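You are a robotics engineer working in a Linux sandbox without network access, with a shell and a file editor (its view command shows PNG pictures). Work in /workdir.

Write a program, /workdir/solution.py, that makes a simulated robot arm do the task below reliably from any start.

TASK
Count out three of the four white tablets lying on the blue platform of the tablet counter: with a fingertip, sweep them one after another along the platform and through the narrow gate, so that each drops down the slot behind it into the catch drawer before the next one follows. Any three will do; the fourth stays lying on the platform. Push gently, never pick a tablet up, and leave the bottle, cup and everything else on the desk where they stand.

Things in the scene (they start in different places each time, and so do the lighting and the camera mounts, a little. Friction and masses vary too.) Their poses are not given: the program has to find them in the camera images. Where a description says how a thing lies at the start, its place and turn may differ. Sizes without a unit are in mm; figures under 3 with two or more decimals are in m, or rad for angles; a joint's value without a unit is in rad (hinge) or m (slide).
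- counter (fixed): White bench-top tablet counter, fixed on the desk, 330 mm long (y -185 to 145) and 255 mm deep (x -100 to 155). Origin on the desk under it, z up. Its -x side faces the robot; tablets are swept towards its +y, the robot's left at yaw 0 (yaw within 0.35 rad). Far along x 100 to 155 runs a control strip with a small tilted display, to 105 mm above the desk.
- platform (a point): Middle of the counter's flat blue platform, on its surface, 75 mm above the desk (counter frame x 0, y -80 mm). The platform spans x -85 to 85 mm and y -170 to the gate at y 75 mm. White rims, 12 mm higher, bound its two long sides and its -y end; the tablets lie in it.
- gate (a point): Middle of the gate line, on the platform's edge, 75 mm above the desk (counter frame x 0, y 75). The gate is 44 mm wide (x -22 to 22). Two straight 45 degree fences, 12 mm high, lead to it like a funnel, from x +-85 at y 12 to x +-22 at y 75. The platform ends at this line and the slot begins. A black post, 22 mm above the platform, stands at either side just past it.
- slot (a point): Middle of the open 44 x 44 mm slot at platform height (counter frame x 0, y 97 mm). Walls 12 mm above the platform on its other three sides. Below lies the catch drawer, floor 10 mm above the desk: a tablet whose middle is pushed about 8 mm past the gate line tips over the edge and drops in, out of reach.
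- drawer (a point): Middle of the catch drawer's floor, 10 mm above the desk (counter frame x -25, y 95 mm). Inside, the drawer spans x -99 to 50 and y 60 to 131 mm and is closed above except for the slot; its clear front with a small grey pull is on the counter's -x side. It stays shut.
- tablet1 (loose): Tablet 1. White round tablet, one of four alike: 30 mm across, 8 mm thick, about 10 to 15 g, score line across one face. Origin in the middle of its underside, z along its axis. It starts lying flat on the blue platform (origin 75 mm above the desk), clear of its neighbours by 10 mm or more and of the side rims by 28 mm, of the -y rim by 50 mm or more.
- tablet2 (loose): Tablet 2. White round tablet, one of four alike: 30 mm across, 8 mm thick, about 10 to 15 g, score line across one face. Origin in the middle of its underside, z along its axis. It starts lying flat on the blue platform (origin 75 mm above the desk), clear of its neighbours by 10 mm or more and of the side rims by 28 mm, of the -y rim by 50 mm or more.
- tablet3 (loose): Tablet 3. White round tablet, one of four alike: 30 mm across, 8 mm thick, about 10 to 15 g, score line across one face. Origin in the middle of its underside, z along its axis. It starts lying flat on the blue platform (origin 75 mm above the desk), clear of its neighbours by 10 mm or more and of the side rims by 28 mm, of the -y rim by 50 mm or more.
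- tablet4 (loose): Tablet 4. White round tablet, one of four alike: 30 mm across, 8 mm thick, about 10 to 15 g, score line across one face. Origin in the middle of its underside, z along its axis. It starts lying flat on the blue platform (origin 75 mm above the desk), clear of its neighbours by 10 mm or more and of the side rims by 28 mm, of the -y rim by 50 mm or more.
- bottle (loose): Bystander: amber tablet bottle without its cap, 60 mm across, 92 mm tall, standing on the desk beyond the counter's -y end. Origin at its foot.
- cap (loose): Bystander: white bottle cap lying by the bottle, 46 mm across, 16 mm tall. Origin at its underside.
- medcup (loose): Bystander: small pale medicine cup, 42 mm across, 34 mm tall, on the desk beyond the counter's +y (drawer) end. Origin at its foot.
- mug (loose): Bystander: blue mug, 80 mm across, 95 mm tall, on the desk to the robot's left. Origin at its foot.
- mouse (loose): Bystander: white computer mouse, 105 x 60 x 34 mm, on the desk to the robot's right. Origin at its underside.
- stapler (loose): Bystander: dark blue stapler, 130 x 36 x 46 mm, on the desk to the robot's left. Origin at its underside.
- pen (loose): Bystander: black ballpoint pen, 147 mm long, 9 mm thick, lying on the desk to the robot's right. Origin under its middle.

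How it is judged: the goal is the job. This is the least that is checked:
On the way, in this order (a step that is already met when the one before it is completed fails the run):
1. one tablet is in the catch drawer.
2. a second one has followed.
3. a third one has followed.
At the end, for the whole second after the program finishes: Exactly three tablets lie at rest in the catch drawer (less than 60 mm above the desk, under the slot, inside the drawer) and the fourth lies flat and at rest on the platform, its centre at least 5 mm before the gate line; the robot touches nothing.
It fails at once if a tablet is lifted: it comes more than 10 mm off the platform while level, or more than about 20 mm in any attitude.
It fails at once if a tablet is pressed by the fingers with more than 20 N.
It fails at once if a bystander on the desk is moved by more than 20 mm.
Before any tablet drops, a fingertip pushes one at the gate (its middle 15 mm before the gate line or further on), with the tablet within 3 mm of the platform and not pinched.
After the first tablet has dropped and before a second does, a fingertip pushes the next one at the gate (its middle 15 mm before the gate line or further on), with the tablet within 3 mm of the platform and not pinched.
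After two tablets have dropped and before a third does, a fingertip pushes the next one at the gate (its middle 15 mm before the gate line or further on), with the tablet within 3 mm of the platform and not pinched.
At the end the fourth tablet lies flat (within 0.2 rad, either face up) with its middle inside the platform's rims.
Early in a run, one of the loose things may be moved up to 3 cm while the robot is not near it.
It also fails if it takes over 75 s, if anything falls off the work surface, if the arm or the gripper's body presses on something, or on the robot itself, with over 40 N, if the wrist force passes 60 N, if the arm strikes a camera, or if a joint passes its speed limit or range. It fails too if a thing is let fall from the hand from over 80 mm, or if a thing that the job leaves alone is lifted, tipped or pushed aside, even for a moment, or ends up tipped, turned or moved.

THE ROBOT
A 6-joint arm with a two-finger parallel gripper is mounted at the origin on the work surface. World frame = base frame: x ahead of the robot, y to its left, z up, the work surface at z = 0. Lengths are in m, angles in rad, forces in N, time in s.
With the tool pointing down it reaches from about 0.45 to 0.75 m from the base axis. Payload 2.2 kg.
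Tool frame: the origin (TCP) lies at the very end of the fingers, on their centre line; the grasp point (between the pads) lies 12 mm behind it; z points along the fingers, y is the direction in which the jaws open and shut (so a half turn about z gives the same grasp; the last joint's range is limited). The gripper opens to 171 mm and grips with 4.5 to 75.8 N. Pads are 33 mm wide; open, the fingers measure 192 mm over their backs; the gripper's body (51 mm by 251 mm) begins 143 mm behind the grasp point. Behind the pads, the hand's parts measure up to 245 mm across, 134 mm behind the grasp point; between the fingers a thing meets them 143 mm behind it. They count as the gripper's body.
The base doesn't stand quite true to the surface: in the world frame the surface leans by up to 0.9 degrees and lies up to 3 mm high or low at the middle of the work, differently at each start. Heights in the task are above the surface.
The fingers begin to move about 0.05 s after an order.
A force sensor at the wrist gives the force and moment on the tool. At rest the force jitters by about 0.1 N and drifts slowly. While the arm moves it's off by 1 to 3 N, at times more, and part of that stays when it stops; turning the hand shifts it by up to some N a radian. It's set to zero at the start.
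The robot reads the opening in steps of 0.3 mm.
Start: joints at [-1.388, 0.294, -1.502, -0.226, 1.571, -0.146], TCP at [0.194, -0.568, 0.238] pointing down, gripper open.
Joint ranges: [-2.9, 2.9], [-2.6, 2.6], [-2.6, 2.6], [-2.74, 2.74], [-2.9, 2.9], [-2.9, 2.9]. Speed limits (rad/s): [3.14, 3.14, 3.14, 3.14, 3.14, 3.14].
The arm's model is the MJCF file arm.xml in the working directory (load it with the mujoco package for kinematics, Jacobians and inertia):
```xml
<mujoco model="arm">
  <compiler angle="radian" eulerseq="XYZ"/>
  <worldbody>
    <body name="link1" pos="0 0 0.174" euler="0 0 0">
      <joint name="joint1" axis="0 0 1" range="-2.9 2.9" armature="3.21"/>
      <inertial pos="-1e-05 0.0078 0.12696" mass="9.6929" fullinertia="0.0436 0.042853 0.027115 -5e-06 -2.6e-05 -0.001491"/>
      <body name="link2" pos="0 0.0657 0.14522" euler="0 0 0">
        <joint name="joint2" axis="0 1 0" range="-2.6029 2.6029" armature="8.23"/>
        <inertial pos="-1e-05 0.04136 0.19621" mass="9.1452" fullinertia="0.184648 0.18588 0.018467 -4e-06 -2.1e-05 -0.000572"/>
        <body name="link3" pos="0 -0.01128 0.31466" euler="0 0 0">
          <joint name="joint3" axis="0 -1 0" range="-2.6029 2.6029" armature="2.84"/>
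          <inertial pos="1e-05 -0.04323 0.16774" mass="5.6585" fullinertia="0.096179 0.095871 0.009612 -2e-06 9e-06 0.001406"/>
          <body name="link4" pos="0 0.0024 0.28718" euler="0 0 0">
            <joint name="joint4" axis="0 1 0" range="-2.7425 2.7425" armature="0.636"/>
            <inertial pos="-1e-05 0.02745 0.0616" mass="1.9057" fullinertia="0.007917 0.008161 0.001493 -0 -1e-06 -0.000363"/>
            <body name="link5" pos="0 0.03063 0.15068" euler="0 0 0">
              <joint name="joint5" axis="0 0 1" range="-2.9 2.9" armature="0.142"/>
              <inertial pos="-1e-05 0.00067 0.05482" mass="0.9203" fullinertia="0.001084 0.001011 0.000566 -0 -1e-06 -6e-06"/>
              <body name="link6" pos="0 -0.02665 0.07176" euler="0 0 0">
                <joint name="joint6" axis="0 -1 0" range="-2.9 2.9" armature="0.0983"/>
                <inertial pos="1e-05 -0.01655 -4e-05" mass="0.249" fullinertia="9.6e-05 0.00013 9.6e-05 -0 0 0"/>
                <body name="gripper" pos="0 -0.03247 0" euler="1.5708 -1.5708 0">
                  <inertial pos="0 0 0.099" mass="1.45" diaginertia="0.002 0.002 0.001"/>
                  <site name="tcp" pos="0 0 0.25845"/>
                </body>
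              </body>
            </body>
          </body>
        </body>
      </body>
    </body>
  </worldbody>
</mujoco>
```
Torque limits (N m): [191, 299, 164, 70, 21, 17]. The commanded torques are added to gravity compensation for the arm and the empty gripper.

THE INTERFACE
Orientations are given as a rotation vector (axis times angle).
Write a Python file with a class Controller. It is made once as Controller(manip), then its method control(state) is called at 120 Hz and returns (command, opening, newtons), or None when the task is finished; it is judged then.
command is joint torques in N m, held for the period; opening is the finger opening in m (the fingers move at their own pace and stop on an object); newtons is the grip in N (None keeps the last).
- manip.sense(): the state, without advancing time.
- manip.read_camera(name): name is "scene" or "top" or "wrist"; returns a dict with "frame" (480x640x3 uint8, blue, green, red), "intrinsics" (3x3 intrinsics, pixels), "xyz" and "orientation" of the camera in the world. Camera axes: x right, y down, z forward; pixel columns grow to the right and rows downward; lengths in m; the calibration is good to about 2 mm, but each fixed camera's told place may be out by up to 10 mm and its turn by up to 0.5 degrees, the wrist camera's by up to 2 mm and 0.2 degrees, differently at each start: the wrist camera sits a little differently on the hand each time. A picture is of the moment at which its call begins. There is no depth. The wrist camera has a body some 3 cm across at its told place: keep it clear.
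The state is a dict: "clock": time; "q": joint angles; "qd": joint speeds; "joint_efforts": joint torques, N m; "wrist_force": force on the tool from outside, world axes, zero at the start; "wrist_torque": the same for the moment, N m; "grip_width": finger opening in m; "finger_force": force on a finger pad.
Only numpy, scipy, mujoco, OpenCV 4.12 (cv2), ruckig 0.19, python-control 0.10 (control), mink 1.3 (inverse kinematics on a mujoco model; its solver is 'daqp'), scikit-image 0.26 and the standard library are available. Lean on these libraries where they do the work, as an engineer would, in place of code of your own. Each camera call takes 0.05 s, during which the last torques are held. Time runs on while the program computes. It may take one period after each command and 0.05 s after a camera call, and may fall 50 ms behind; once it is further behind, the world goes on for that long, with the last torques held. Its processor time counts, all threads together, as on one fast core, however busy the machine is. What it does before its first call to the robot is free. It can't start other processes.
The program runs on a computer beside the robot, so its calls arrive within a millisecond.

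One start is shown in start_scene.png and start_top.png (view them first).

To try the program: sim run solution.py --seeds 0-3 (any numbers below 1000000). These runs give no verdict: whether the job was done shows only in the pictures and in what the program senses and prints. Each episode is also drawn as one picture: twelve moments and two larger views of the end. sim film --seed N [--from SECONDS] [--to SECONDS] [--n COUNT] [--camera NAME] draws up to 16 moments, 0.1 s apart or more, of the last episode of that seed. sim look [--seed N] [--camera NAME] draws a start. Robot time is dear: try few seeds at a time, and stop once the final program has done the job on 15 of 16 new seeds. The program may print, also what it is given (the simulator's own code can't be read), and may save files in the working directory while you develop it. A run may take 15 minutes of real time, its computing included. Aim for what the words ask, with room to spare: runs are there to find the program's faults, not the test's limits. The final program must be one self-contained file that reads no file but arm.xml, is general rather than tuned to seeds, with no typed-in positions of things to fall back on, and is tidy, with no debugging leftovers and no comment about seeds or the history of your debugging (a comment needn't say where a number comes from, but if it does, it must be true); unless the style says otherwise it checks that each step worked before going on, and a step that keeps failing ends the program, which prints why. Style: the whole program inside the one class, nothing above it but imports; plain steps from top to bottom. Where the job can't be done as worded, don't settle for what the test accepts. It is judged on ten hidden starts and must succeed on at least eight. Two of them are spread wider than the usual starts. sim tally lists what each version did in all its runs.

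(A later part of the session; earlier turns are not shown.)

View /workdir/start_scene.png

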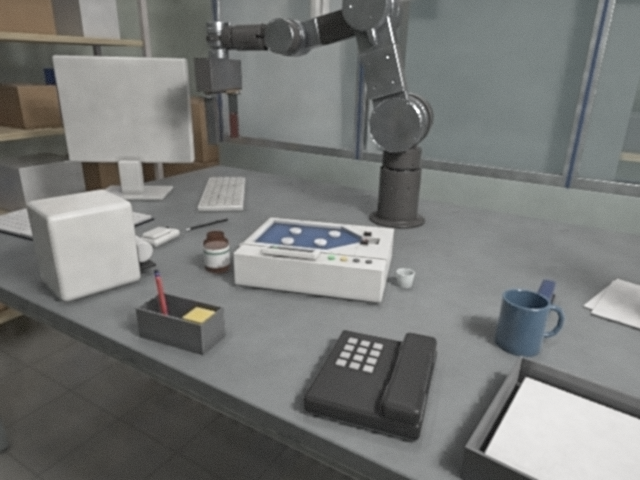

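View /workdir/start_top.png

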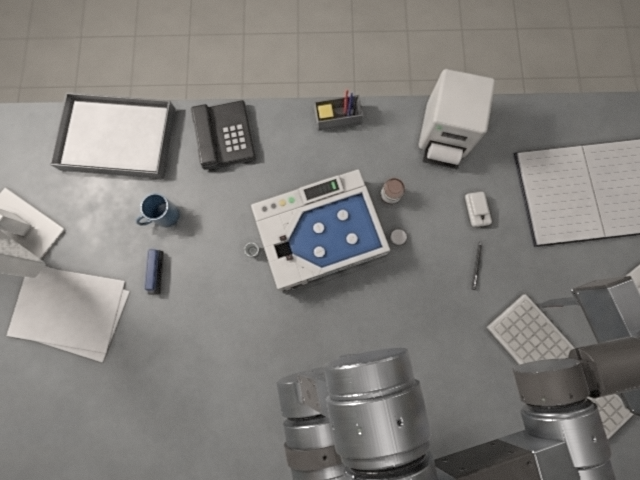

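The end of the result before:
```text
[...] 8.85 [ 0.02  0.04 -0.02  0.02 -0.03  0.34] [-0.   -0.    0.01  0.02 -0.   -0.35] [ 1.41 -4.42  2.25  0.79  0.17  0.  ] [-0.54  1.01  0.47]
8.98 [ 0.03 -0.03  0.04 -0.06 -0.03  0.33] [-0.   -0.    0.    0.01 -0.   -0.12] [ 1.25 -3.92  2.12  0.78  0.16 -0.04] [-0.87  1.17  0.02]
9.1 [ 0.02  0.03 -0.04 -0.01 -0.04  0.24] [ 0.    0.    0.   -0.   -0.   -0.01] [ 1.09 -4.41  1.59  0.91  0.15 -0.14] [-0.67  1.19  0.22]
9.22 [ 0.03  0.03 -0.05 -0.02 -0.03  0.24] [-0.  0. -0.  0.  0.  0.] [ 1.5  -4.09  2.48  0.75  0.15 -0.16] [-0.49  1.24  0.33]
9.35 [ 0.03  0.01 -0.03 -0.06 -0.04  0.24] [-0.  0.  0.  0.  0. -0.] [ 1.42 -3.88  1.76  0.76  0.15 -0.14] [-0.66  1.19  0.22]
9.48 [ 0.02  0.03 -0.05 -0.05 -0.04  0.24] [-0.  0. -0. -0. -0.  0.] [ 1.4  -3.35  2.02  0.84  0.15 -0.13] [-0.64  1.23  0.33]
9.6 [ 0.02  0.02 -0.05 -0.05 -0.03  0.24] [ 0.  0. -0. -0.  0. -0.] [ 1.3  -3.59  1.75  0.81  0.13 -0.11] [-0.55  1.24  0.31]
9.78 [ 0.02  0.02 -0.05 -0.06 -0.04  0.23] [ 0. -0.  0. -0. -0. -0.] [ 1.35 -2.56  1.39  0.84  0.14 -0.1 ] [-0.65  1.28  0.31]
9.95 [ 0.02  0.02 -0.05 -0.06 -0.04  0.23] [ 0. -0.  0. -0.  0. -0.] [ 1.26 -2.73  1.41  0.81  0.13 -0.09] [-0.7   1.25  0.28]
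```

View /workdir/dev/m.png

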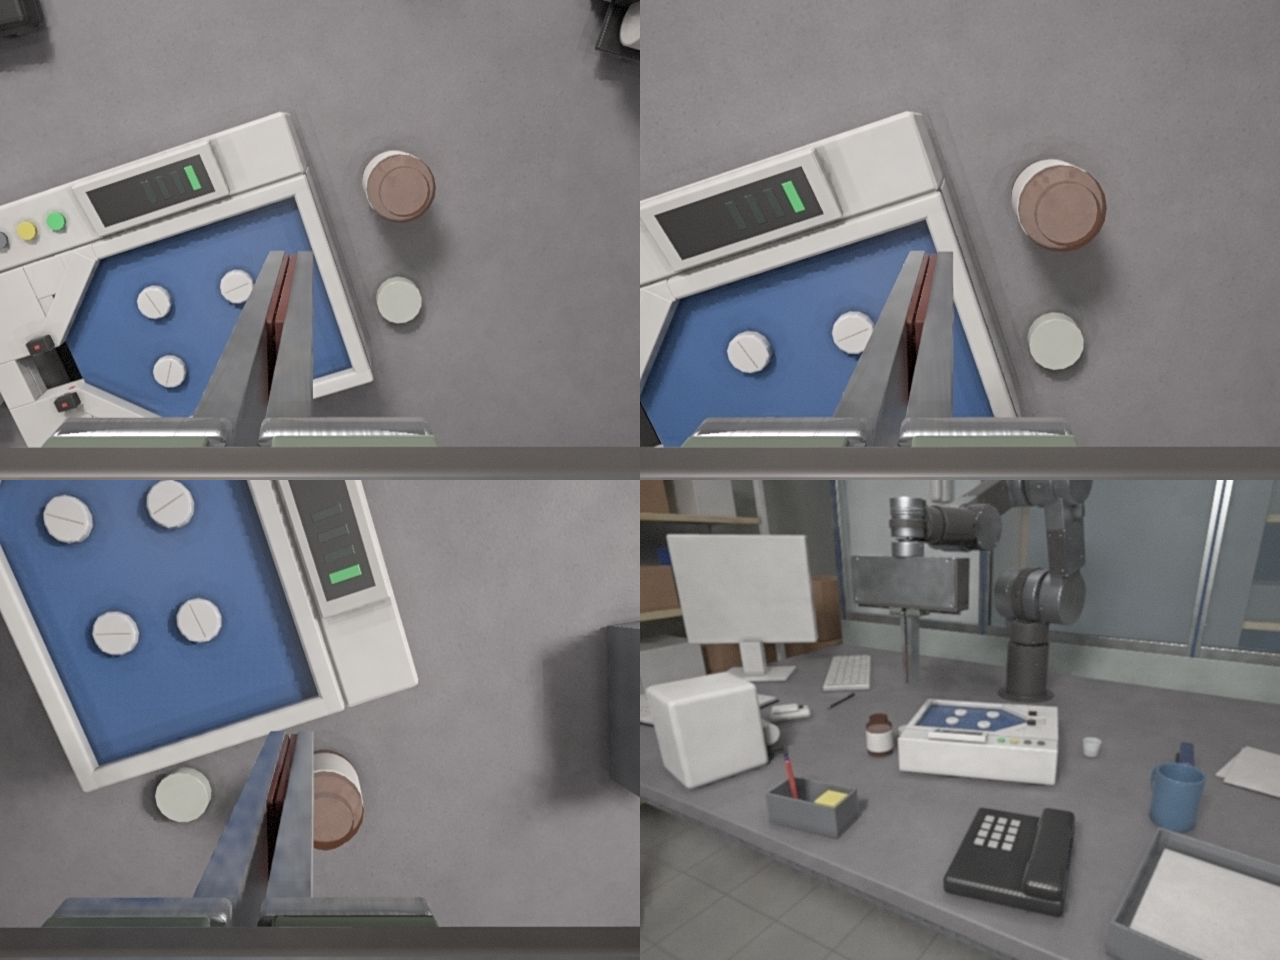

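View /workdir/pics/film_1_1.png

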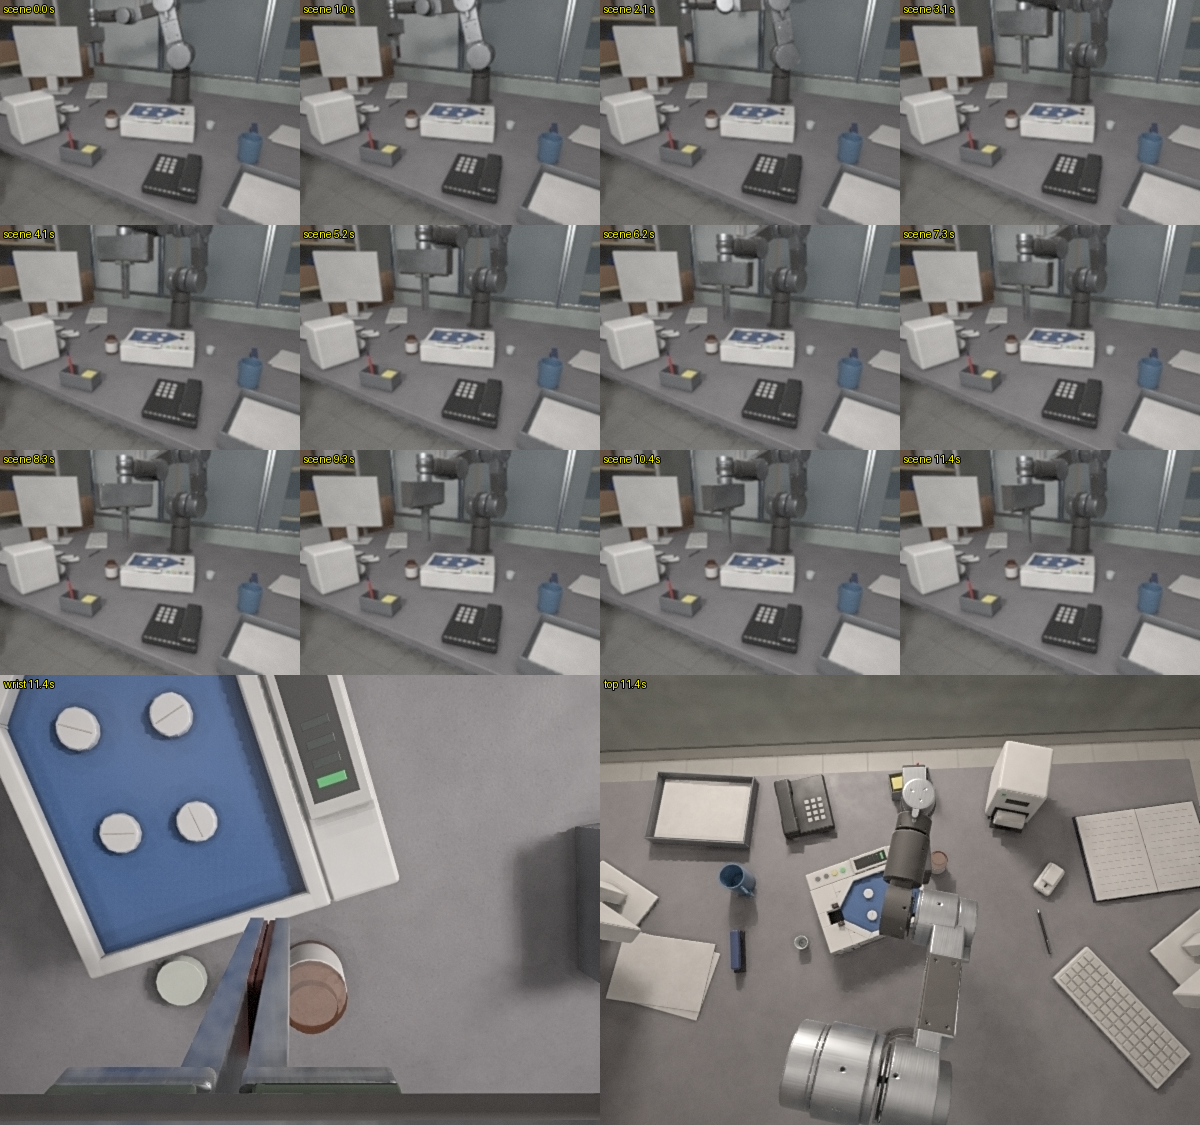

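```bash
cd /workdir; for s in $(seq 10 33); do f=$(sim look --seed $s --camera top | awk '{print $2}'); cp $f dev/top_$s.png; done; python -c "
import cv2,numpy as np
a=[cv2.resize(cv2.imread(f'dev/top_{i}.png')[130:320,210:430],None,fx=1.3,fy=1.3,interpolation=cv2.INTER_CUBIC) for i in range(10,34)]
cv2.imwrite('dev/m.png',np.vstack([np.hstack(a[i:i+6]) for i in range(0,24,6)]))
cv2.imwrite('dev/m2.png',np.hstack([cv2.resize(cv2.imread('dev/p4_wrist.png')[230:450,0:340],None,fx=3,fy=3,interpolation=cv2.INTER_CUBIC),cv2.resize(cv2.imread('dev/p7_scene.png')[60:280,200:340],None,fx=3,fy=3,interpolation=cv2.INTER_CUBIC)]))
import pickle
s,l=pickle.load(open('dev/p.pkl','rb')); print(l[:300:15,[0,-1]])
"
```

View /workdir/dev/m.png

View /workdir/dev/m2.png

```text
[[0.00000e+00 1.71359e-01]
 [1.75000e-01 1.60540e-01]
 [4.00000e-01 1.32620e-01]
 [5.25000e-01 1.16566e-01]
 [6.50000e-01 1.00861e-01]
 [7.75000e-01 8.48070e-02]
 [9.00000e-01 6.91020e-02]
 [1.02500e+00 5.30480e-02]
 [1.15000e+00 3.73430e-02]
 [1.27500e+00 2.12890e-02]
 [1.40000e+00 5.58400e-03]
 [1.52500e+00 3.49000e-04]
 [1.65000e+00 3.49000e-04]
 [1.77500e+00 3.49000e-04]
 [1.90000e+00 3.49000e-04]
 [2.02500e+00 3.49000e-04]
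 [2.15000e+00 3.49000e-04]
 [2.27500e+00 3.49000e-04]
 [2.40000e+00 3.49000e-04]
 [2.52500e+00 3.49000e-04]]
```

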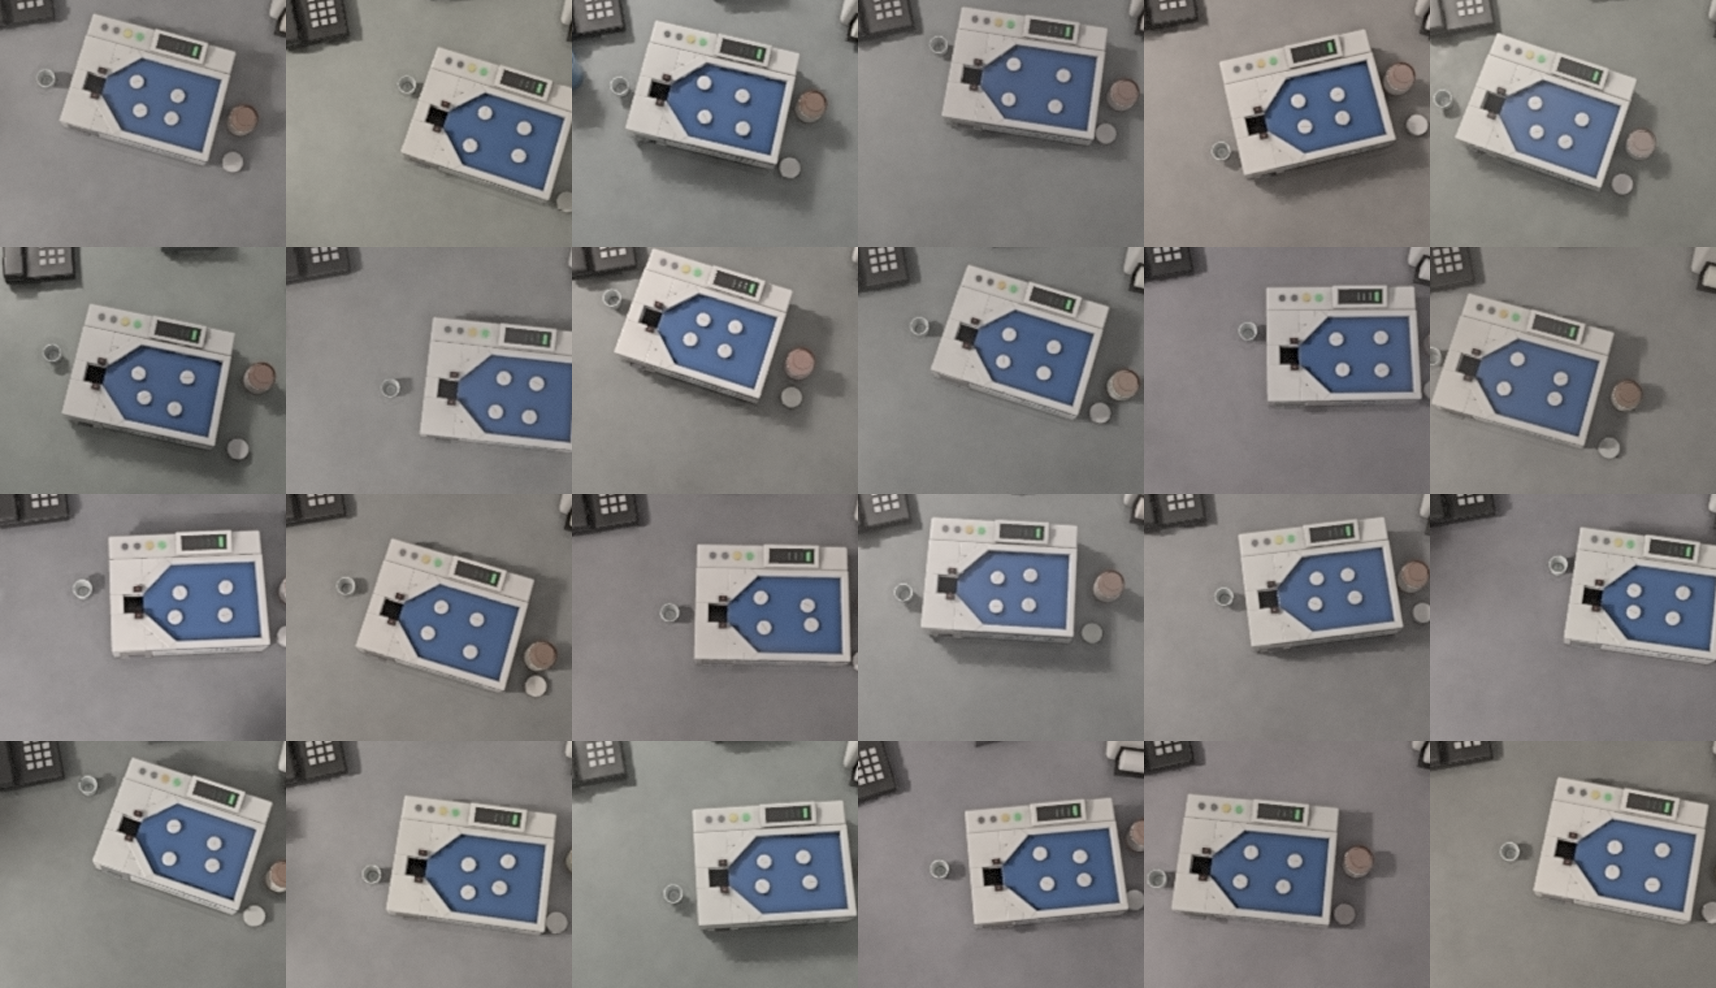

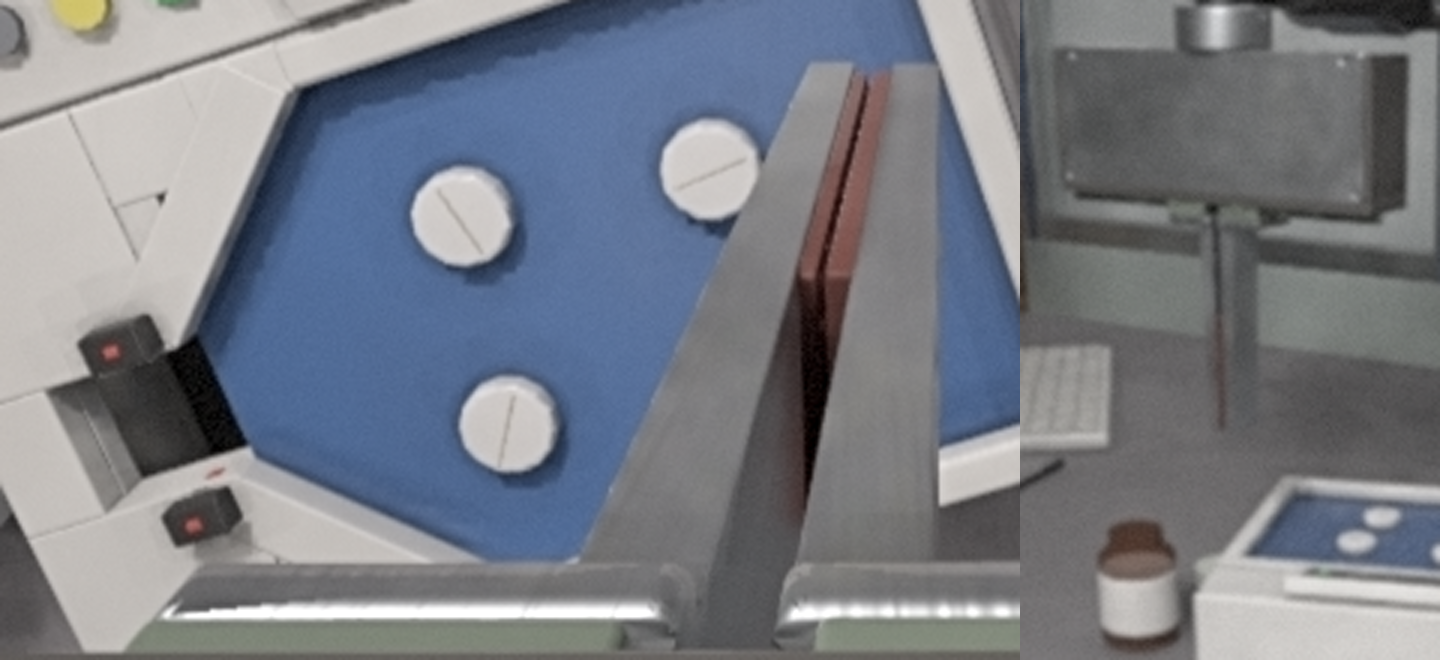

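```bash
cd /workdir; cat > solution.py <<'E'
import cv2
import mink
import mujoco
import numpy as np
import ruckig
from scipy.optimize import least_squares
from scipy.spatial.transform import Rotation
from skimage.measure import find_contours


class Controller:
    """Counts three tablets into the drawer with the back of one fingertip, jaws shut.

    The job is a loop: look, plan one straight stroke, make it. Steps that take time are
    generators that yield one torque command per period.

    A hand pose is (x, y, z, roll, pitch, yaw) in the world; zero angles point it straight down.
    A counter pose is (x, y, z, yaw) of the counter's origin, raised to the platform's surface.
    Tablets and strokes are (x, y) in the counter's frame. Lengths are in metres.
    """

    # The counter. A point p is on the platform where EDGE_NORMALS @ p <= EDGE_OFFSETS;
    # the edges are three rims, two fences and, last, the gate line.
    PLATFORM_HEIGHT = 0.075
    PLATFORM_AREA = 0.0377
    PLATFORM_CENTROID = np.array([0.0, -0.058])
    EDGE_NORMALS = np.array([[1, 0], [-1, 0], [0, -1], [0.7071, 0.7071], [-0.7071, 0.7071], [0, 1]])
    EDGE_OFFSETS = np.array([0.085, 0.085, 0.170, 0.0686, 0.0686, 0.075])
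    GATE_Y = 0.075
    GATE_HALF_WIDTH = 0.022
    DROP_POINT = np.array([0.0, 0.088])
    TABLETS = 4
    TO_COUNT = 3
    TABLET_RADIUS = 0.015
    TABLET_THICKNESS = 0.008

    # The shut fingers and their strokes.
    TIP_HALF_WIDTH = 0.0165
    TIP_HALF_DEPTH = 0.0105
    LANDING_GAP = 0.004
    HOVER_HEIGHT = 0.017
    SWEEP_HEIGHT = 0.003
    LONGEST_STROKE = 0.125
    SIDE_SHIFTS = np.array([0.0, -0.004, 0.004, -0.008, 0.008])
    LEAST_CLEARANCE = 0.002
    GOOD_CLEARANCE = 0.006
    DRIFT_PER_LENGTH = 0.02

    # Looking.
    CAMERA_HEIGHT = 0.44
    MAP_PIXEL = 0.0005
    BLUE_LEVEL = 0.17

    # Moving.
    PERIOD = 1 / 120
    TRAVEL_SPEED = 0.4
    SWEEP_SPEED = 0.045
    TOUCH_SPEED = 0.015
    TOUCH_FORCE = 3.0
    JAM_FORCE = 7.0
    GRIP_FORCE = 20.0
    BANDWIDTH = 32.0
    JOINT_FRICTION = np.array([1.0, 3.0, 1.8, 0.7, 0.14, 0.12])
    POINTING_DOWN = np.diag([1.0, -1.0, -1.0])

    # Giving up.
    TRIES = 3
    STROKES_PER_TABLET = 6
    LAST_STROKE_TIME = 65.0

    class StepFailed(Exception):
        """A step did not work and trying again has not helped."""

    def __init__(self, manip):
        self.manip = manip
        self.model = mujoco.MjModel.from_xml_path("arm.xml")
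        self.measured = mujoco.MjData(self.model)
        self.wanted = mink.Configuration(self.model)
        self.hand_task = mink.FrameTask("tcp", "site", position_cost=1.0, orientation_cost=1.0)
        self.joint_limits = [mink.ConfigurationLimit(self.model)]
        self.error_sum = np.zeros(6)
        self.state = None
        self.pose = None
        self.counter = None
        self.platform_z = None
        self.look_pose = None
        self.steps = self.run()

    def control(self, state):
        self.state = state
        self.measured.qpos[:] = state["q"]
        mujoco.mj_forward(self.model, self.measured)
        torques = next(self.steps, None)
        return None if torques is None else (torques, 0.0, self.GRIP_FORCE)

    # ---------------------------------------------------------------- the job

    def run(self):
        self.pose = self.hand_pose()
        self.wanted.update(np.array(self.state["q"]))
        try:
            yield from self.locate_counter()
            tablets = yield from self.look(allowed_counts=[self.TABLETS])
            for count in range(1, self.TO_COUNT + 1):
                tablets = yield from self.count_one(tablets)
                print(f"{count} counted at {self.state['clock']:.1f} s")
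            yield from self.check_last_tablet()
            print("Done: three tablets went down the slot and one lies on the platform.")
        except self.StepFailed as reason:
            print(f"Stopped: {reason}")

    def locate_counter(self):
        """Find the counter from above, then measure it twice with the wrist camera."""
        rough = yield from self.measure_counter("top", None)

        # The wrist camera's mounting error turns with the hand, so two views
        # a quarter turn apart tell it from the counter's place.
        yield from self.move(self.viewpoint(rough, [0.0, -0.085], -np.pi / 2), self.TRAVEL_SPEED)
        first = yield from self.measure_counter("wrist", rough)
        first_turn = self.turn(self.pose[5])
        self.look_pose = self.viewpoint(first, [0.0, -0.050], 0.0)
        yield from self.move(self.look_pose, self.TRAVEL_SPEED)
        second = yield from self.measure_counter("wrist", first)
        second_turn = self.turn(self.pose[5])
        shift = self.to_world(second, self.PLATFORM_CENTROID) - self.to_world(first, self.PLATFORM_CENTROID)
        camera_error = second_turn @ np.linalg.solve(second_turn - first_turn, shift)
        if np.linalg.norm(camera_error) > 0.010:
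            raise self.StepFailed("the two wrist views disagree about where the counter is")

        self.counter_as_seen = second
        self.counter = second - np.r_[camera_error, 0.0, 0.0]
        self.platform_z = second[2]

    def count_one(self, tablets):
        """Make strokes until one tablet has gone down the slot; return those that are left."""
        before = len(tablets)
        for _ in range(self.STROKES_PER_TABLET):
            if self.state["clock"] > self.LAST_STROKE_TIME:
                raise self.StepFailed("no time is left for another stroke")
            start, end, side_shift = yield from self.plan_stroke(tablets)
            yield from self.stroke(start, end, side_shift)
            into_slot = end[1] > self.GATE_Y
            tablets = yield from self.look([before, before - 1] if into_slot else [before])
            if len(tablets) < before:
                return tablets
        raise self.StepFailed(f"no tablet dropped in {self.STROKES_PER_TABLET} strokes")

    def stroke(self, start, end, side_shift):
        """Touch down behind the tablet at start, push it straight to end and lift off."""
        ahead = (end - start) / np.linalg.norm(end - start)
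        left = np.array([-ahead[1], ahead[0]])
        tip_offset = side_shift * left - (self.TABLET_RADIUS + self.TIP_HALF_DEPTH) * ahead
        landing = start + tip_offset - self.LANDING_GAP * ahead
        heading = np.arctan2(-ahead[0], ahead[1])
        heading = (heading + np.pi / 2) % np.pi - np.pi / 2  # either finger's back will do

        def tip_at(point, height):
            xy = self.to_world(self.counter, point)
            return np.r_[xy, self.platform_z + height, 0.0, 0.0, self.counter[3] + heading]

        yield from self.move(tip_at(landing, self.HOVER_HEIGHT), self.TRAVEL_SPEED)
        yield from self.hold(0.15)
        touched = yield from self.move(tip_at(landing, -0.008), self.TOUCH_SPEED, self.TOUCH_FORCE)
        if not touched:
            print("The fingertip did not find the platform; looking again.")
        elif self.pose[2] > self.platform_z + 0.7 * self.TABLET_THICKNESS:
            print("The fingertip met something above the platform; looking again.")
        else:
            self.platform_z = self.pose[2]
            yield from self.move(tip_at(landing, self.SWEEP_HEIGHT), self.SWEEP_SPEED)
            yield from self.hold(0.1)
            goal = tip_at(end + tip_offset, self.SWEEP_HEIGHT)
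            if (yield from self.move(goal, self.SWEEP_SPEED, self.JAM_FORCE)):
                print("The stroke met resistance; looking again.")
            step_back = -0.003 * self.turn(self.counter[3]) @ ahead
            yield from self.move(self.pose + np.r_[step_back, np.zeros(4)], self.SWEEP_SPEED)
        yield from self.move(self.pose + [0, 0, 0.025, 0, 0, 0], self.TRAVEL_SPEED)
        yield from self.move(self.look_pose, self.TRAVEL_SPEED)

    def check_last_tablet(self):
        """Let the dropped tablets settle and check the one that stays."""
        yield from self.hold(2.0)
        tablets = yield from self.look([self.TABLETS - self.TO_COUNT])
        if tablets[0, 1] > self.GATE_Y - 0.005:
            raise self.StepFailed("the last tablet lies too near the gate")

    # ---------------------------------------------------------------- seeing

    def viewpoint(self, counter, above, heading):
        """The hand pose that holds the wrist camera over a point of the platform."""
        hand = self.hand_pose()
        camera = self.manip.read_camera("wrist")["xyz"]
        mount = self.hand_rotation(hand).T @ (camera - hand[:3])
        pose = np.r_[self.to_world(counter, above), counter[2] + self.CAMERA_HEIGHT,
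                     0.0, 0.0, counter[3] + heading]
        pose[:3] -= self.hand_rotation(pose) @ mount
        return pose

    def measure_counter(self, camera, guess):
        """Fit the platform's known outline to the blue patch that a camera sees."""
        for _ in range(self.TRIES):
            yield from self.hold(0.2)
            picture = self.manip.read_camera(camera)
            outline = self.platform_outline(picture)
            yield from self.hold(0.05)
            if outline is None:
                continue
            counter, misfit = self.fit_outline(picture, outline, guess)
            yield from self.hold(0.05)
            if misfit < (0.005 if guess is None else 0.0015):
                return counter
        raise self.StepFailed(f"the {camera} camera does not show the blue platform")

    def platform_outline(self, picture):
        """Pixels round the blue patch whose area is most like the platform's, or None."""
        blueness = self.blueness(picture["frame"])
        mask = (blueness > self.BLUE_LEVEL).astype(np.uint8)
        mask = cv2.morphologyEx(mask, cv2.MORPH_OPEN, np.ones((3, 3), np.uint8))
        patches, _ = cv2.findContours(mask, cv2.RETR_EXTERNAL, cv2.CHAIN_APPROX_SIMPLE)
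        best, least_error = None, 0.5 * self.PLATFORM_AREA
        for patch in patches:
            if len(patch) < 6:
                continue
            corners = self.on_plane(picture, patch[:, 0], self.PLATFORM_HEIGHT)
            error = abs(cv2.contourArea(corners.astype(np.float32)) - self.PLATFORM_AREA)
            if error < least_error:
                best, least_error = patch, error
        if best is None:
            return None
        region = cv2.drawContours(np.zeros_like(mask), [best], 0, 1, cv2.FILLED)
        blueness *= cv2.dilate(region, np.ones((5, 5), np.uint8))
        outline = max(find_contours(blueness, self.BLUE_LEVEL), key=len)
        return outline[::max(1, len(outline) // 200), ::-1]

    def fit_outline(self, picture, outline, guess):
        """The counter pose that best explains the outline, and the median misfit."""
        def misfits(counter):
            points = self.on_plane(picture, outline, counter[2])
            return self.beyond_edges((points - counter[:2]) @ self.turn(counter[3])).max(axis=-1)

        if guess is not None:
            fit = least_squares(misfits, guess, loss="cauchy", f_scale=0.001, max_nfev=30)
            return fit.x, np.median(np.abs(fit.fun))

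        # From far away the height cannot be told, so it is taken as given.
        middle = self.on_plane(picture, outline, self.PLATFORM_HEIGHT).mean(axis=0)
        fit = least_squares(lambda v: misfits(np.insert(v, 2, self.PLATFORM_HEIGHT)),
                            np.r_[middle - self.PLATFORM_CENTROID, 0.0],
                            loss="soft_l1", f_scale=0.003, max_nfev=30)
        return np.insert(fit.x, 2, self.PLATFORM_HEIGHT), np.median(np.abs(fit.fun))

    def look(self, allowed_counts):
        """The tablets on the platform, seen from the look pose."""
        for _ in range(self.TRIES):
            yield from self.hold(0.15)
            tablets = self.find_tablets(self.manip.read_camera("wrist"))
            if len(tablets) in allowed_counts:
                return tablets
            yield from self.hold(0.4)
        raise self.StepFailed(f"{len(tablets)} tablets are on the platform, not {allowed_counts[0]}")

    def find_tablets(self, picture):
        """Redraw the picture as a map of the platform and match a disc to what is not blue."""
        xs = np.arange(-0.085, 0.085, self.MAP_PIXEL)
        ys = np.arange(-0.170, 0.085, self.MAP_PIXEL)
        size = (len(xs), len(ys))

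        def cells(points):
            return (np.asarray(points) - [xs[0], ys[0]]) / self.MAP_PIXEL

        seen = self.counter_as_seen
        pixels = np.float32([[0, 0], [640, 0], [640, 480], [0, 480]])
        points = self.on_plane(picture, pixels, seen[2] + self.TABLET_THICKNESS / 2)
        points = (points - seen[:2]) @ self.turn(seen[3])
        warp = cv2.getPerspectiveTransform(pixels, np.float32(cells(points)))
        blueness = cv2.warpPerspective(self.blueness(picture["frame"]), warp, size)

        # +1 on a tablet, -1 on blue, 0 at and beyond the platform's edges.
        evidence = np.clip(1 - blueness / self.BLUE_LEVEL, -1, 1)
        for (nx, ny), offset in zip(self.EDGE_NORMALS, self.EDGE_OFFSETS):
            evidence[nx * xs > (offset - 0.002 - ny * ys)[:, None]] = 0
        radius = round(self.TABLET_RADIUS / self.MAP_PIXEL)
        disc = cv2.circle(np.zeros((2 * radius + 9,) * 2, np.float32), (radius + 4,) * 2, radius, 1, -1)
        disc = cv2.GaussianBlur(disc / disc.sum(), (0, 0), 2)
        match = cv2.filter2D(evidence, -1, disc, borderType=cv2.BORDER_CONSTANT)

        tablets = []
        while True:
            _, score, _, cell = cv2.minMaxLoc(match)
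            if score < 0.22:
                return np.array(tablets)
            tablets.append([xs[cell[0]], ys[cell[1]]])
            cv2.circle(match, cell, round(1.8 * radius), -1, -1)

    @staticmethod
    def blueness(frame):
        blue, _, red = cv2.split(cv2.GaussianBlur(frame.astype(np.float32), (3, 3), 0.6))
        return (blue - red) / (blue + red + 20)

    @staticmethod
    def on_plane(picture, pixels, height):
        """World (x, y) where the pixels' rays meet a level plane."""
        rays = np.c_[pixels, np.ones(len(pixels))] @ np.linalg.inv(picture["intrinsics"]).T
        rays = Rotation.from_rotvec(picture["orientation"]).apply(rays)
        eye = np.asarray(picture["xyz"])
        return eye[:2] + rays[:, :2] * (height - eye[2]) / rays[:, 2:]

    # ---------------------------------------------------------------- planning

    def plan_stroke(self, tablets):
        """The first stroke (start, end, side shift) of the cheapest route of any tablet.

        A route ends with a stroke through the gate. Before that the tablet may be lined up
        on the gate's axis, and before that moved to any free spot.
        """
        drop = self.DROP_POINT
        line = np.array([[0.0, y] for y in np.arange(-0.030, 0.050, 0.015)])
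        spots = np.array([[x, y] for x in np.arange(-0.06, 0.061, 0.015)
                          for y in np.arange(-0.14, 0.05, 0.02)])
        routes = []
        for index, start in enumerate(tablets):
            others = np.delete(tablets, index, axis=0)
            from_line = self.stroke_costs(line, drop, others)[0]
            from_spots = (self.stroke_costs(spots[:, None], line, others)[0] + from_line).min(axis=1)
            ends = np.vstack([drop, line, spots])
            costs, side_shifts = self.stroke_costs(start, ends, others)
            costs += np.r_[0.0, from_line, from_spots]
            best = costs.argmin()
            routes.append((costs[best], start, ends[best], side_shifts[best]))
            yield from self.hold(0.03)
        cost, start, end, side_shift = min(routes, key=lambda route: route[0])
        if not np.isfinite(cost):
            raise self.StepFailed("there is no room for the fingertip behind any tablet")
        return start, end, side_shift

    def stroke_costs(self, starts, ends, others):
        """Cost and best side shift of the finger for each stroke; a roomy one costs about 1."""
        starts, ends = (a[..., None, :] for a in np.broadcast_arrays(starts, ends))
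        length = np.linalg.norm(ends - starts, axis=-1)
        ahead = (ends - starts) / np.maximum(length, 1e-9)[..., None]
        left = ahead[..., ::-1] * [-1, 1]
        radius, shifts = self.TABLET_RADIUS, self.SIDE_SHIFTS
        drift = self.DRIFT_PER_LENGTH * length
        into_slot = ends[..., 1] > self.GATE_Y

        # Distances along the stroke, from the tablet's start, of the fingertip's two faces.
        landing_front = -radius - self.LANDING_GAP
        landing_back = landing_front - 2 * self.TIP_HALF_DEPTH
        last_front = length - radius

        def relative(point):
            return ((point - starts) * ahead).sum(-1), ((point - starts) * left).sum(-1)

        def from_box(point, back, front, middle, half_width):
            along, across = relative(point)
            return np.hypot(along - np.clip(along, back, front),
                            np.maximum(np.abs(across - middle) - half_width, 0))

        # Room that must be kept: tablet on the finger, both off the walls, a free landing.
        room = self.TIP_HALF_WIDTH - 0.002 - np.abs(shifts) - drift
        for normal, offset in zip(self.EDGE_NORMALS[:-1], self.EDGE_OFFSETS):
            gap, towards, aside = offset - starts @ normal, ahead @ normal, left @ normal
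            finger = (np.maximum(landing_back * towards, last_front * towards)
                      + shifts * aside + self.TIP_HALF_WIDTH * np.abs(aside))
            tablet = np.where(into_slot, np.inf, gap - length * towards - radius - drift)
            room = np.minimum(room, np.minimum(gap - finger, tablet))
        for x in (-self.GATE_HALF_WIDTH, self.GATE_HALF_WIDTH):
            room = np.minimum(room, from_box([x, self.GATE_Y], 0, length, 0, 0) - radius - drift)

        # Brushing past another tablet is a last resort, and never done on the way into the slot.
        passing = np.full(room.shape, np.inf)
        for other in others:
            landing = from_box(other, landing_back, landing_front, shifts, self.TIP_HALF_WIDTH) - radius
            finger = from_box(other, landing_back, last_front, shifts, self.TIP_HALF_WIDTH) - radius
            tablet = from_box(other, np.minimum(0.005, length), length, 0, 0) - 2 * radius
            room = np.minimum(room, landing)
            passing = np.minimum(passing, np.minimum(finger, tablet - drift))
        room = np.where(into_slot, np.minimum(room, passing), room)

        tightness = np.maximum(1 - np.minimum(room, passing) / self.GOOD_CLEARANCE, 0)
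        costs = 1 + 2.5 * tightness ** 2 + 10 * length ** 2 + 10 * np.abs(shifts)
        possible = (room >= self.LEAST_CLEARANCE) & (length > 0.004) & (length <= self.LONGEST_STROKE)
        costs = np.where(possible, costs, np.inf)
        return costs.min(axis=-1), shifts[costs.argmin(axis=-1)]

    # ---------------------------------------------------------------- moving

    def move(self, goal, speed, force_limit=np.inf):
        """Move the hand in a straight line; stop and return True if the force limit is met."""
        request = ruckig.InputParameter(6)
        request.current_position = self.pose.tolist()
        request.target_position = goal.tolist()
        request.max_velocity = [speed] * 3 + [1.8] * 3
        request.max_acceleration = [min(1.2, 6 * speed)] * 3 + [5.0] * 3
        request.max_jerk = [min(8.0, 80 * speed)] * 3 + [30.0] * 3
        request.synchronization = ruckig.Synchronization.Phase
        path = ruckig.Trajectory(6)
        ruckig.Ruckig(6).calculate(request, path)

        yield self.servo(self.pose)
        began = self.state["clock"]
        resting_force = np.array(self.state["wrist_force"])
        while self.state["clock"] - began < path.duration:
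            if np.linalg.norm(self.state["wrist_force"] - resting_force) > force_limit:
                self.pose[:3] = self.hand_pose()[:3]
                return True
            self.pose, velocity, acceleration = map(np.array, path.at_time(self.state["clock"] - began))
            yield self.servo(self.pose, velocity, acceleration)
        self.pose = goal.copy()
        return False

    def hold(self, seconds):
        for _ in range(round(seconds / self.PERIOD)):
            yield self.servo(self.pose)

    def servo(self, pose, velocity=(0.0,) * 6, acceleration=(0.0,) * 6):
        """Joint torques that follow a hand pose: inverse kinematics, then inertia-scaled PID."""
        rotation = mink.SO3.from_matrix(self.hand_rotation(pose))
        self.hand_task.set_target(mink.SE3.from_rotation_and_translation(rotation, pose[:3]))
        for _ in range(2):
            step = mink.solve_ik(self.wanted, [self.hand_task], 1.0, "daqp", 1e-6, limits=self.joint_limits)
            self.wanted.integrate_inplace(step, 1.0)
        jacobian = np.zeros((6, 6))
        mujoco.mj_jacSite(self.model, self.wanted.data, jacobian[:3], jacobian[3:], 0)
        qd, qdd = np.linalg.solve(jacobian, np.c_[velocity, acceleration]).T

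        error = self.wanted.q - self.state["q"]
        self.error_sum += error * self.PERIOD
        w = self.BANDWIDTH
        qdd = qdd + 1.8 * w * (qd - self.state["qd"]) + w ** 2 * error + 0.15 * w ** 3 * self.error_sum
        torques = np.zeros(6)
        mujoco.mj_mulM(self.model, self.measured, torques, qdd)
        return torques + self.JOINT_FRICTION * np.tanh(qd / 0.005)

    # ---------------------------------------------------------------- frames

    def hand_pose(self):
        rotation = self.measured.site_xmat[0].reshape(3, 3) @ self.POINTING_DOWN
        return np.r_[self.measured.site_xpos[0], Rotation.from_matrix(rotation).as_euler("XYZ")]

    def hand_rotation(self, pose):
        return Rotation.from_euler("XYZ", pose[3:]).as_matrix() @ self.POINTING_DOWN

    def to_world(self, counter, point):
        return counter[:2] + self.turn(counter[3]) @ point

    def beyond_edges(self, points):
        return points @ self.EDGE_NORMALS.T - self.EDGE_OFFSETS

    @staticmethod
    def turn(angle):
        return np.array([[np.cos(angle), -np.sin(angle)], [np.sin(angle), np.cos(angle)]])
E
cat > dev/plansim.py <<'E'
import sys,time,numpy as np,collections
sys.path.insert(0,'.')
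from solution import Controller
c=Controller(None); c.hold=lambda s: iter(())
def call(g):
    try:
        while True: next(g)
    except StopIteration as e: return e.value
rng=np.random.default_rng(0)
def ok(P):
    d=np.linalg.norm(P[:,None]-P,axis=-1)+np.eye(len(P))
    return d.min(), (-(P@c.EDGE_NORMALS.T-c.EDGE_OFFSETS)).min()
for mode in ('grid','moved','uniform'):
    res=collections.Counter(); T=[]; touch=0
    for n in range(150):
        while True:
            if mode=='uniform': P=rng.uniform([-.042,-.105],[.042,.02],(4,2))
            else: P=np.array([[-.031,0],[.031,0],[-.031,-.085],[.031,-.085]])+rng.uniform(-1,1,(4,2))*[.011,.02]
            if ok(P)[0]>=.04: break
        while mode=='moved':
            Q=P.copy(); a=rng.uniform(0,7); Q[rng.integers(4)]+=.03*np.array([np.cos(a),np.sin(a)])
            if ok(Q)[0]>.03 and ok(Q)[1]>.015: P=Q;break
        k=0; P0=P.copy(); tt=False
        try:
            while len(P)>1 and k<15:
                t=time.process_time(); s,e,sh=call(c.plan_stroke(P)); T.append(time.process_time()-t); k+=1
                i=np.linalg.norm(P-s,axis=1).argmin(); s=s.copy(); L=np.linalg.norm(e-s); u=(e-s)/L; l=np.array([-u[1],u[0]])
                for d in np.arange(0,L,.001):
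                    p=s+u*d
                    for j in range(len(P)):
                        if j==i: continue
                        r=P[j]-p; nr=np.linalg.norm(r)
                        if nr<.03: P[j]=p+r/nr*.03; tt=True
                        r=P[j]-p; q=p+u*np.clip(r@u,-.036,-.015)+l*np.clip(r@l,sh-.0165,sh+.0165); r=P[j]-q; nr=np.linalg.norm(r)
                        if nr<.015: P[j]=q+r/nr*.015; tt=True
                if e[1]>.075: P=np.delete(P,i,0)
                else: P[i]=e+l*rng.normal()*.015*L+u*rng.normal()*.0007
            res[k]+=1; touch+=tt
            if k>=10: print(np.round(P0*1e3).tolist(),np.round(P*1e3).tolist())
        except c.StepFailed: res['fail']+=1; print('F',np.round(P*1e3).tolist())
    print(mode,res,'touch',touch,np.max(T),np.mean(T))
E
python dev/plansim.py
cat > dev/wrap.py <<'E'

Base=Controller
import pickle,time
class Controller(Base):
    def __init__(s,manip):
        s.rec=dict(pics=[],log=[],ev=[]); s.real=manip; s.tag=None; s.ph=''
        class M:
            def read_camera(_,n):
                p=manip.read_camera(n); s.rec['pics'].append((n,s.state['clock'],p)); return p
        super().__init__(M())
    def control(s,st):
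        t=time.process_time(); r=super().control(st)
        s.rec['log'].append(np.r_[st['clock'],s.pose,s.hand_pose(),st['wrist_force'],time.process_time()-t,st['finger_force']])
        if r is None:
            s.rec['seen']=getattr(s,'counter_as_seen',None); s.rec['counter']=s.counter
            n='dev/rec_%d.pkl'%int(time.time()*10%1e7); pickle.dump(s.rec,open(n,'wb')); print(n)
        return r
    def fit_outline(s,*a):
        r=super().fit_outline(*a); print('fit',np.round(r[0],4),round(r[1]*1e3,2)); return r
    def locate_counter(s):
        yield from super().locate_counter(); print('camerr',np.round((s.counter_as_seen-s.counter)*1e3,1))
    def find_tablets(s,p):
        r=super().find_tablets(p); print(' t=%.1f see'%s.state['clock'],np.round(r*1e3,1).tolist()); return r
    def stroke(s,a,b,sh):
        yield from super().stroke(a,b,sh); print(' stroke',np.round(a*1e3,1),np.round(b*1e3,1),sh*1e3,'z %.1f'%(s.platform_z*1e3),s.info); s.info=''
    info=''
    def move(s,g,sp,fl=np.inf):
        n=len(s.rec['log']); r=yield from super().move(g,sp,fl)
        if fl<100:
            L=np.array(s.rec['log'][n:]); s.rec['ev'].append((n,len(s.rec['log']),fl))
            s.info+=' | F %.1f exy %.1f ez %.1f'%(np.linalg.norm(L[:,13:16]-L[0,13:16],axis=1).max(),1e3*np.abs(L[:,1:3]-L[:,7:9]).max(),1e3*np.abs(L[:,3]-L[:,9]).max())
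        return r
E
cat solution.py dev/wrap.py > dev/dbg.py
```

```text
F [[1.0, 45.0], [30.0, 18.0], [-31.0, -88.0], [34.0, -65.0]]
F [[-20.0, 18.0], [23.0, 19.0], [-22.0, -72.0], [31.0, -96.0]]
F [[-24.0, 17.0], [26.0, 2.0], [-32.0, -68.0], [21.0, -76.0]]
F [[-20.0, 3.0], [20.0, 11.0], [-20.0, -81.0], [27.0, -97.0]]
F [[-22.0, 3.0], [21.0, 8.0], [-29.0, -72.0], [32.0, -72.0]]
F [[-20.0, -6.0], [24.0, -4.0], [-25.0, -87.0], [33.0, -100.0]]
F [[-27.0, 2.0], [29.0, 5.0], [-29.0, -91.0], [27.0, -83.0]]
F [[-29.0, 4.0], [28.0, 3.0], [-20.0, -88.0], [39.0, -102.0]]
F [[-29.0, 12.0], [24.0, -7.0], [-34.0, -85.0], [30.0, -72.0]]
F [[1.0, 45.0], [30.0, 13.0], [-30.0, -67.0], [36.0, -69.0]]
F [[-30.0, 19.0], [-0.0, 45.0], [-33.0, -98.0], [37.0, -94.0]]
F [[-23.0, 5.0], [24.0, 8.0], [-25.0, -102.0], [28.0, -92.0]]
F [[-29.0, 6.0], [24.0, -1.0], [-20.0, -104.0], [28.0, -92.0]]
F [[-23.0, -2.0], [23.0, 14.0], [-24.0, -100.0], [39.0, -84.0]]
F [[-29.0, 2.0], [20.0, 11.0], [-34.0, -101.0], [32.0, -90.0]]
F [[1.0, 44.0], [30.0, 13.0], [-35.0, -80.0], [32.0, -102.0]]
F [[-28.0, 2.0], [29.0, 9.0], [-21.0, -89.0], [28.0, -84.0]]
F [[-21.0, 14.0], [29.0, 4.0], [-20.0, -77.0], [24.0, -81.0]]
F [[-1.0, 45.0], [30.0, 10.0], [-32.0, -80.0], [20.0, -74.0]]
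F [[-20.0, 6.0], [26.0, 2.0], [-24.0, -95.0], [26.0, -88.0]]
grid Counter({6: 130, 'fail': 20}) touch 0 0.006737117999999764 0.0039825417630573205
F [[-26.0, 6.0], [23.0, 10.0], [-21.0, -104.0], [32.0, -88.0]]
F [[-20.0, 4.0], [25.0, 11.0], [-27.0, -113.0], [28.0, -98.0]]
F [[-23.0, 7.0], [20.0, -3.0], [-33.0, -74.0], [28.0, -69.0]]
F [[-27.0, 6.0], [20.0, 13.0], [-44.0, -106.0], [38.0, -97.0]]
F [[-28.0, 18.0], [23.0, 12.0], [-32.0, -95.0], [49.0, -59.0]]
F [[-1.0, 45.0], [30.0, 5.0], [-22.0, -81.0], [44.0, -68.0]]
F [[-30.0, 5.0], [-0.0, 44.0], [-23.0, -101.0], [62.0, -68.0]]
F [[-23.0, 17.0], [10.0, -5.0], [-36.0, -69.0], [41.0, -67.0]]
F [[-41.0, -10.0], [26.0, 42.0], [-39.0, -103.0], [36.0, -98.0]]
F [[-23.0, 35.0], [26.0, -4.0], [-27.0, -104.0], [31.0, -100.0]]
F [[-20.0, -8.0], [25.0, 10.0], [-22.0, -97.0], [38.0, -97.0]]
F [[-21.0, -8.0], [21.0, -2.0], [-26.0, -48.0], [20.0, -97.0]]
F [[-26.0, -7.0], [1.0, 44.0], [-8.0, -50.0], [32.0, -99.0]]
moved Counter({6: 112, 5: 19, 'fail': 13, 7: 6}) touch 0 0.0071586379999999394 0.003905534339901472
F [[24.0, 14.0], [5.0, -74.0], [-21.0, 19.0], [34.0, -35.0]]
F [[6.0, -86.0], [-34.0, -50.0], [-19.0, 8.0], [28.0, 17.0]]
F [[-33.0, -82.0], [35.0, -47.0], [24.0, 1.0], [-15.0, -10.0]]
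F [[24.0, -5.0], [-18.0, -1.0], [-11.0, -91.0], [1.0, -44.0]]
F [[22.0, 19.0], [-40.0, -55.0], [-18.0, 2.0], [38.0, -63.0]]
F [[18.0, 18.0], [-40.0, -50.0], [37.0, -73.0], [-28.0, 5.0]]
F [[-33.0, -88.0], [39.0, -77.0], [28.0, 12.0], [-26.0, 19.0]]
uniform Counter({6: 81, 5: 34, 7: 20, 8: 8, 'fail': 7}) touch 0 0.0069735380000004454 0.0038637236511628453
```

```bash
cd /workdir; python - <<'E'
s=open('solution.py').read()
a=s.index("    def plan_stroke"); b=s.index("        length = np.linalg.norm(ends - starts, axis=-1)")
s=s[:a]+'''    def plan_stroke(self, tablets):
        """The first stroke (start, end, side shift) of the cheapest way to drop any one tablet.

        The way ends with a stroke through the gate. Before that the tablet may be lined up
        with the gate, and before that any tablet may be moved to a free spot.
        """
        ends = np.vstack([self.DROP_POINT, self.LINE_UP_POINTS, self.FREE_SPOTS])
        options = []
        for moved, start in enumerate(tablets):
            costs, side_shifts = self.stroke_costs(start, ends, np.delete(tablets, moved, axis=0))
            layout = list(tablets)
            layout[moved] = ends[1:, None]
            remaining = np.inf
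            for index, tablet in enumerate(layout):
                others = layout[:index] + layout[index + 1:]
                direct = self.stroke_costs(tablet, self.DROP_POINT, others)[0]
                lined_up = (self.stroke_costs(tablet, self.LINE_UP_POINTS, others)[0]
                            + self.stroke_costs(self.LINE_UP_POINTS, self.DROP_POINT, others)[0])
                remaining = np.minimum(remaining, np.minimum(direct, lined_up).min(axis=-1))
                yield self.servo(self.pose)
            costs[1:] += remaining
            best = costs.argmin()
            options.append((costs[best], start, ends[best], side_shifts[best]))
        cost, start, end, side_shift = min(options, key=lambda option: option[0])
        if not np.isfinite(cost):
            raise self.StepFailed("there is no room for the fingertip behind any tablet")
        return start, end, side_shift

    def stroke_costs(self, starts, ends, others):
        """Cost and best side shift of the finger for each stroke; a roomy one costs about 1.

        Starts, ends and each of the other tablets are arrays of points that broadcast together.
        """
        starts, ends, *others = (points[..., None, :] for points in (starts, ends, *others))
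'''+s[b:]
s=s.replace('''    TABLETS = 4
''','''    LINE_UP_POINTS = np.array([[0.0, y] for y in (-0.02, 0.0, 0.02, 0.035, 0.045, 0.052, 0.058)])
    FREE_SPOTS = np.mgrid[-0.06:0.061:0.015, -0.14:0.05:0.02].reshape(2, -1).T
    TABLETS = 4
''')
s=s.replace("passing = np.full(room.shape, np.inf)","passing = np.inf")
open('solution.py','w').write(s)
E
sed -i 's/c.hold=lambda s: iter(())/c.servo=lambda s: None/' dev/plansim.py; python dev/plansim.py
```

```text
grid Counter({6: 148, 7: 2}) touch 0 0.05983047000000008 0.012286839263858084
moved Counter({6: 128, 5: 15, 7: 7}) touch 0 0.02339974700000269 0.012312452752242157
uniform Counter({6: 105, 5: 27, 7: 18}) touch 0 0.02296273700000029 0.012133785272727354
```

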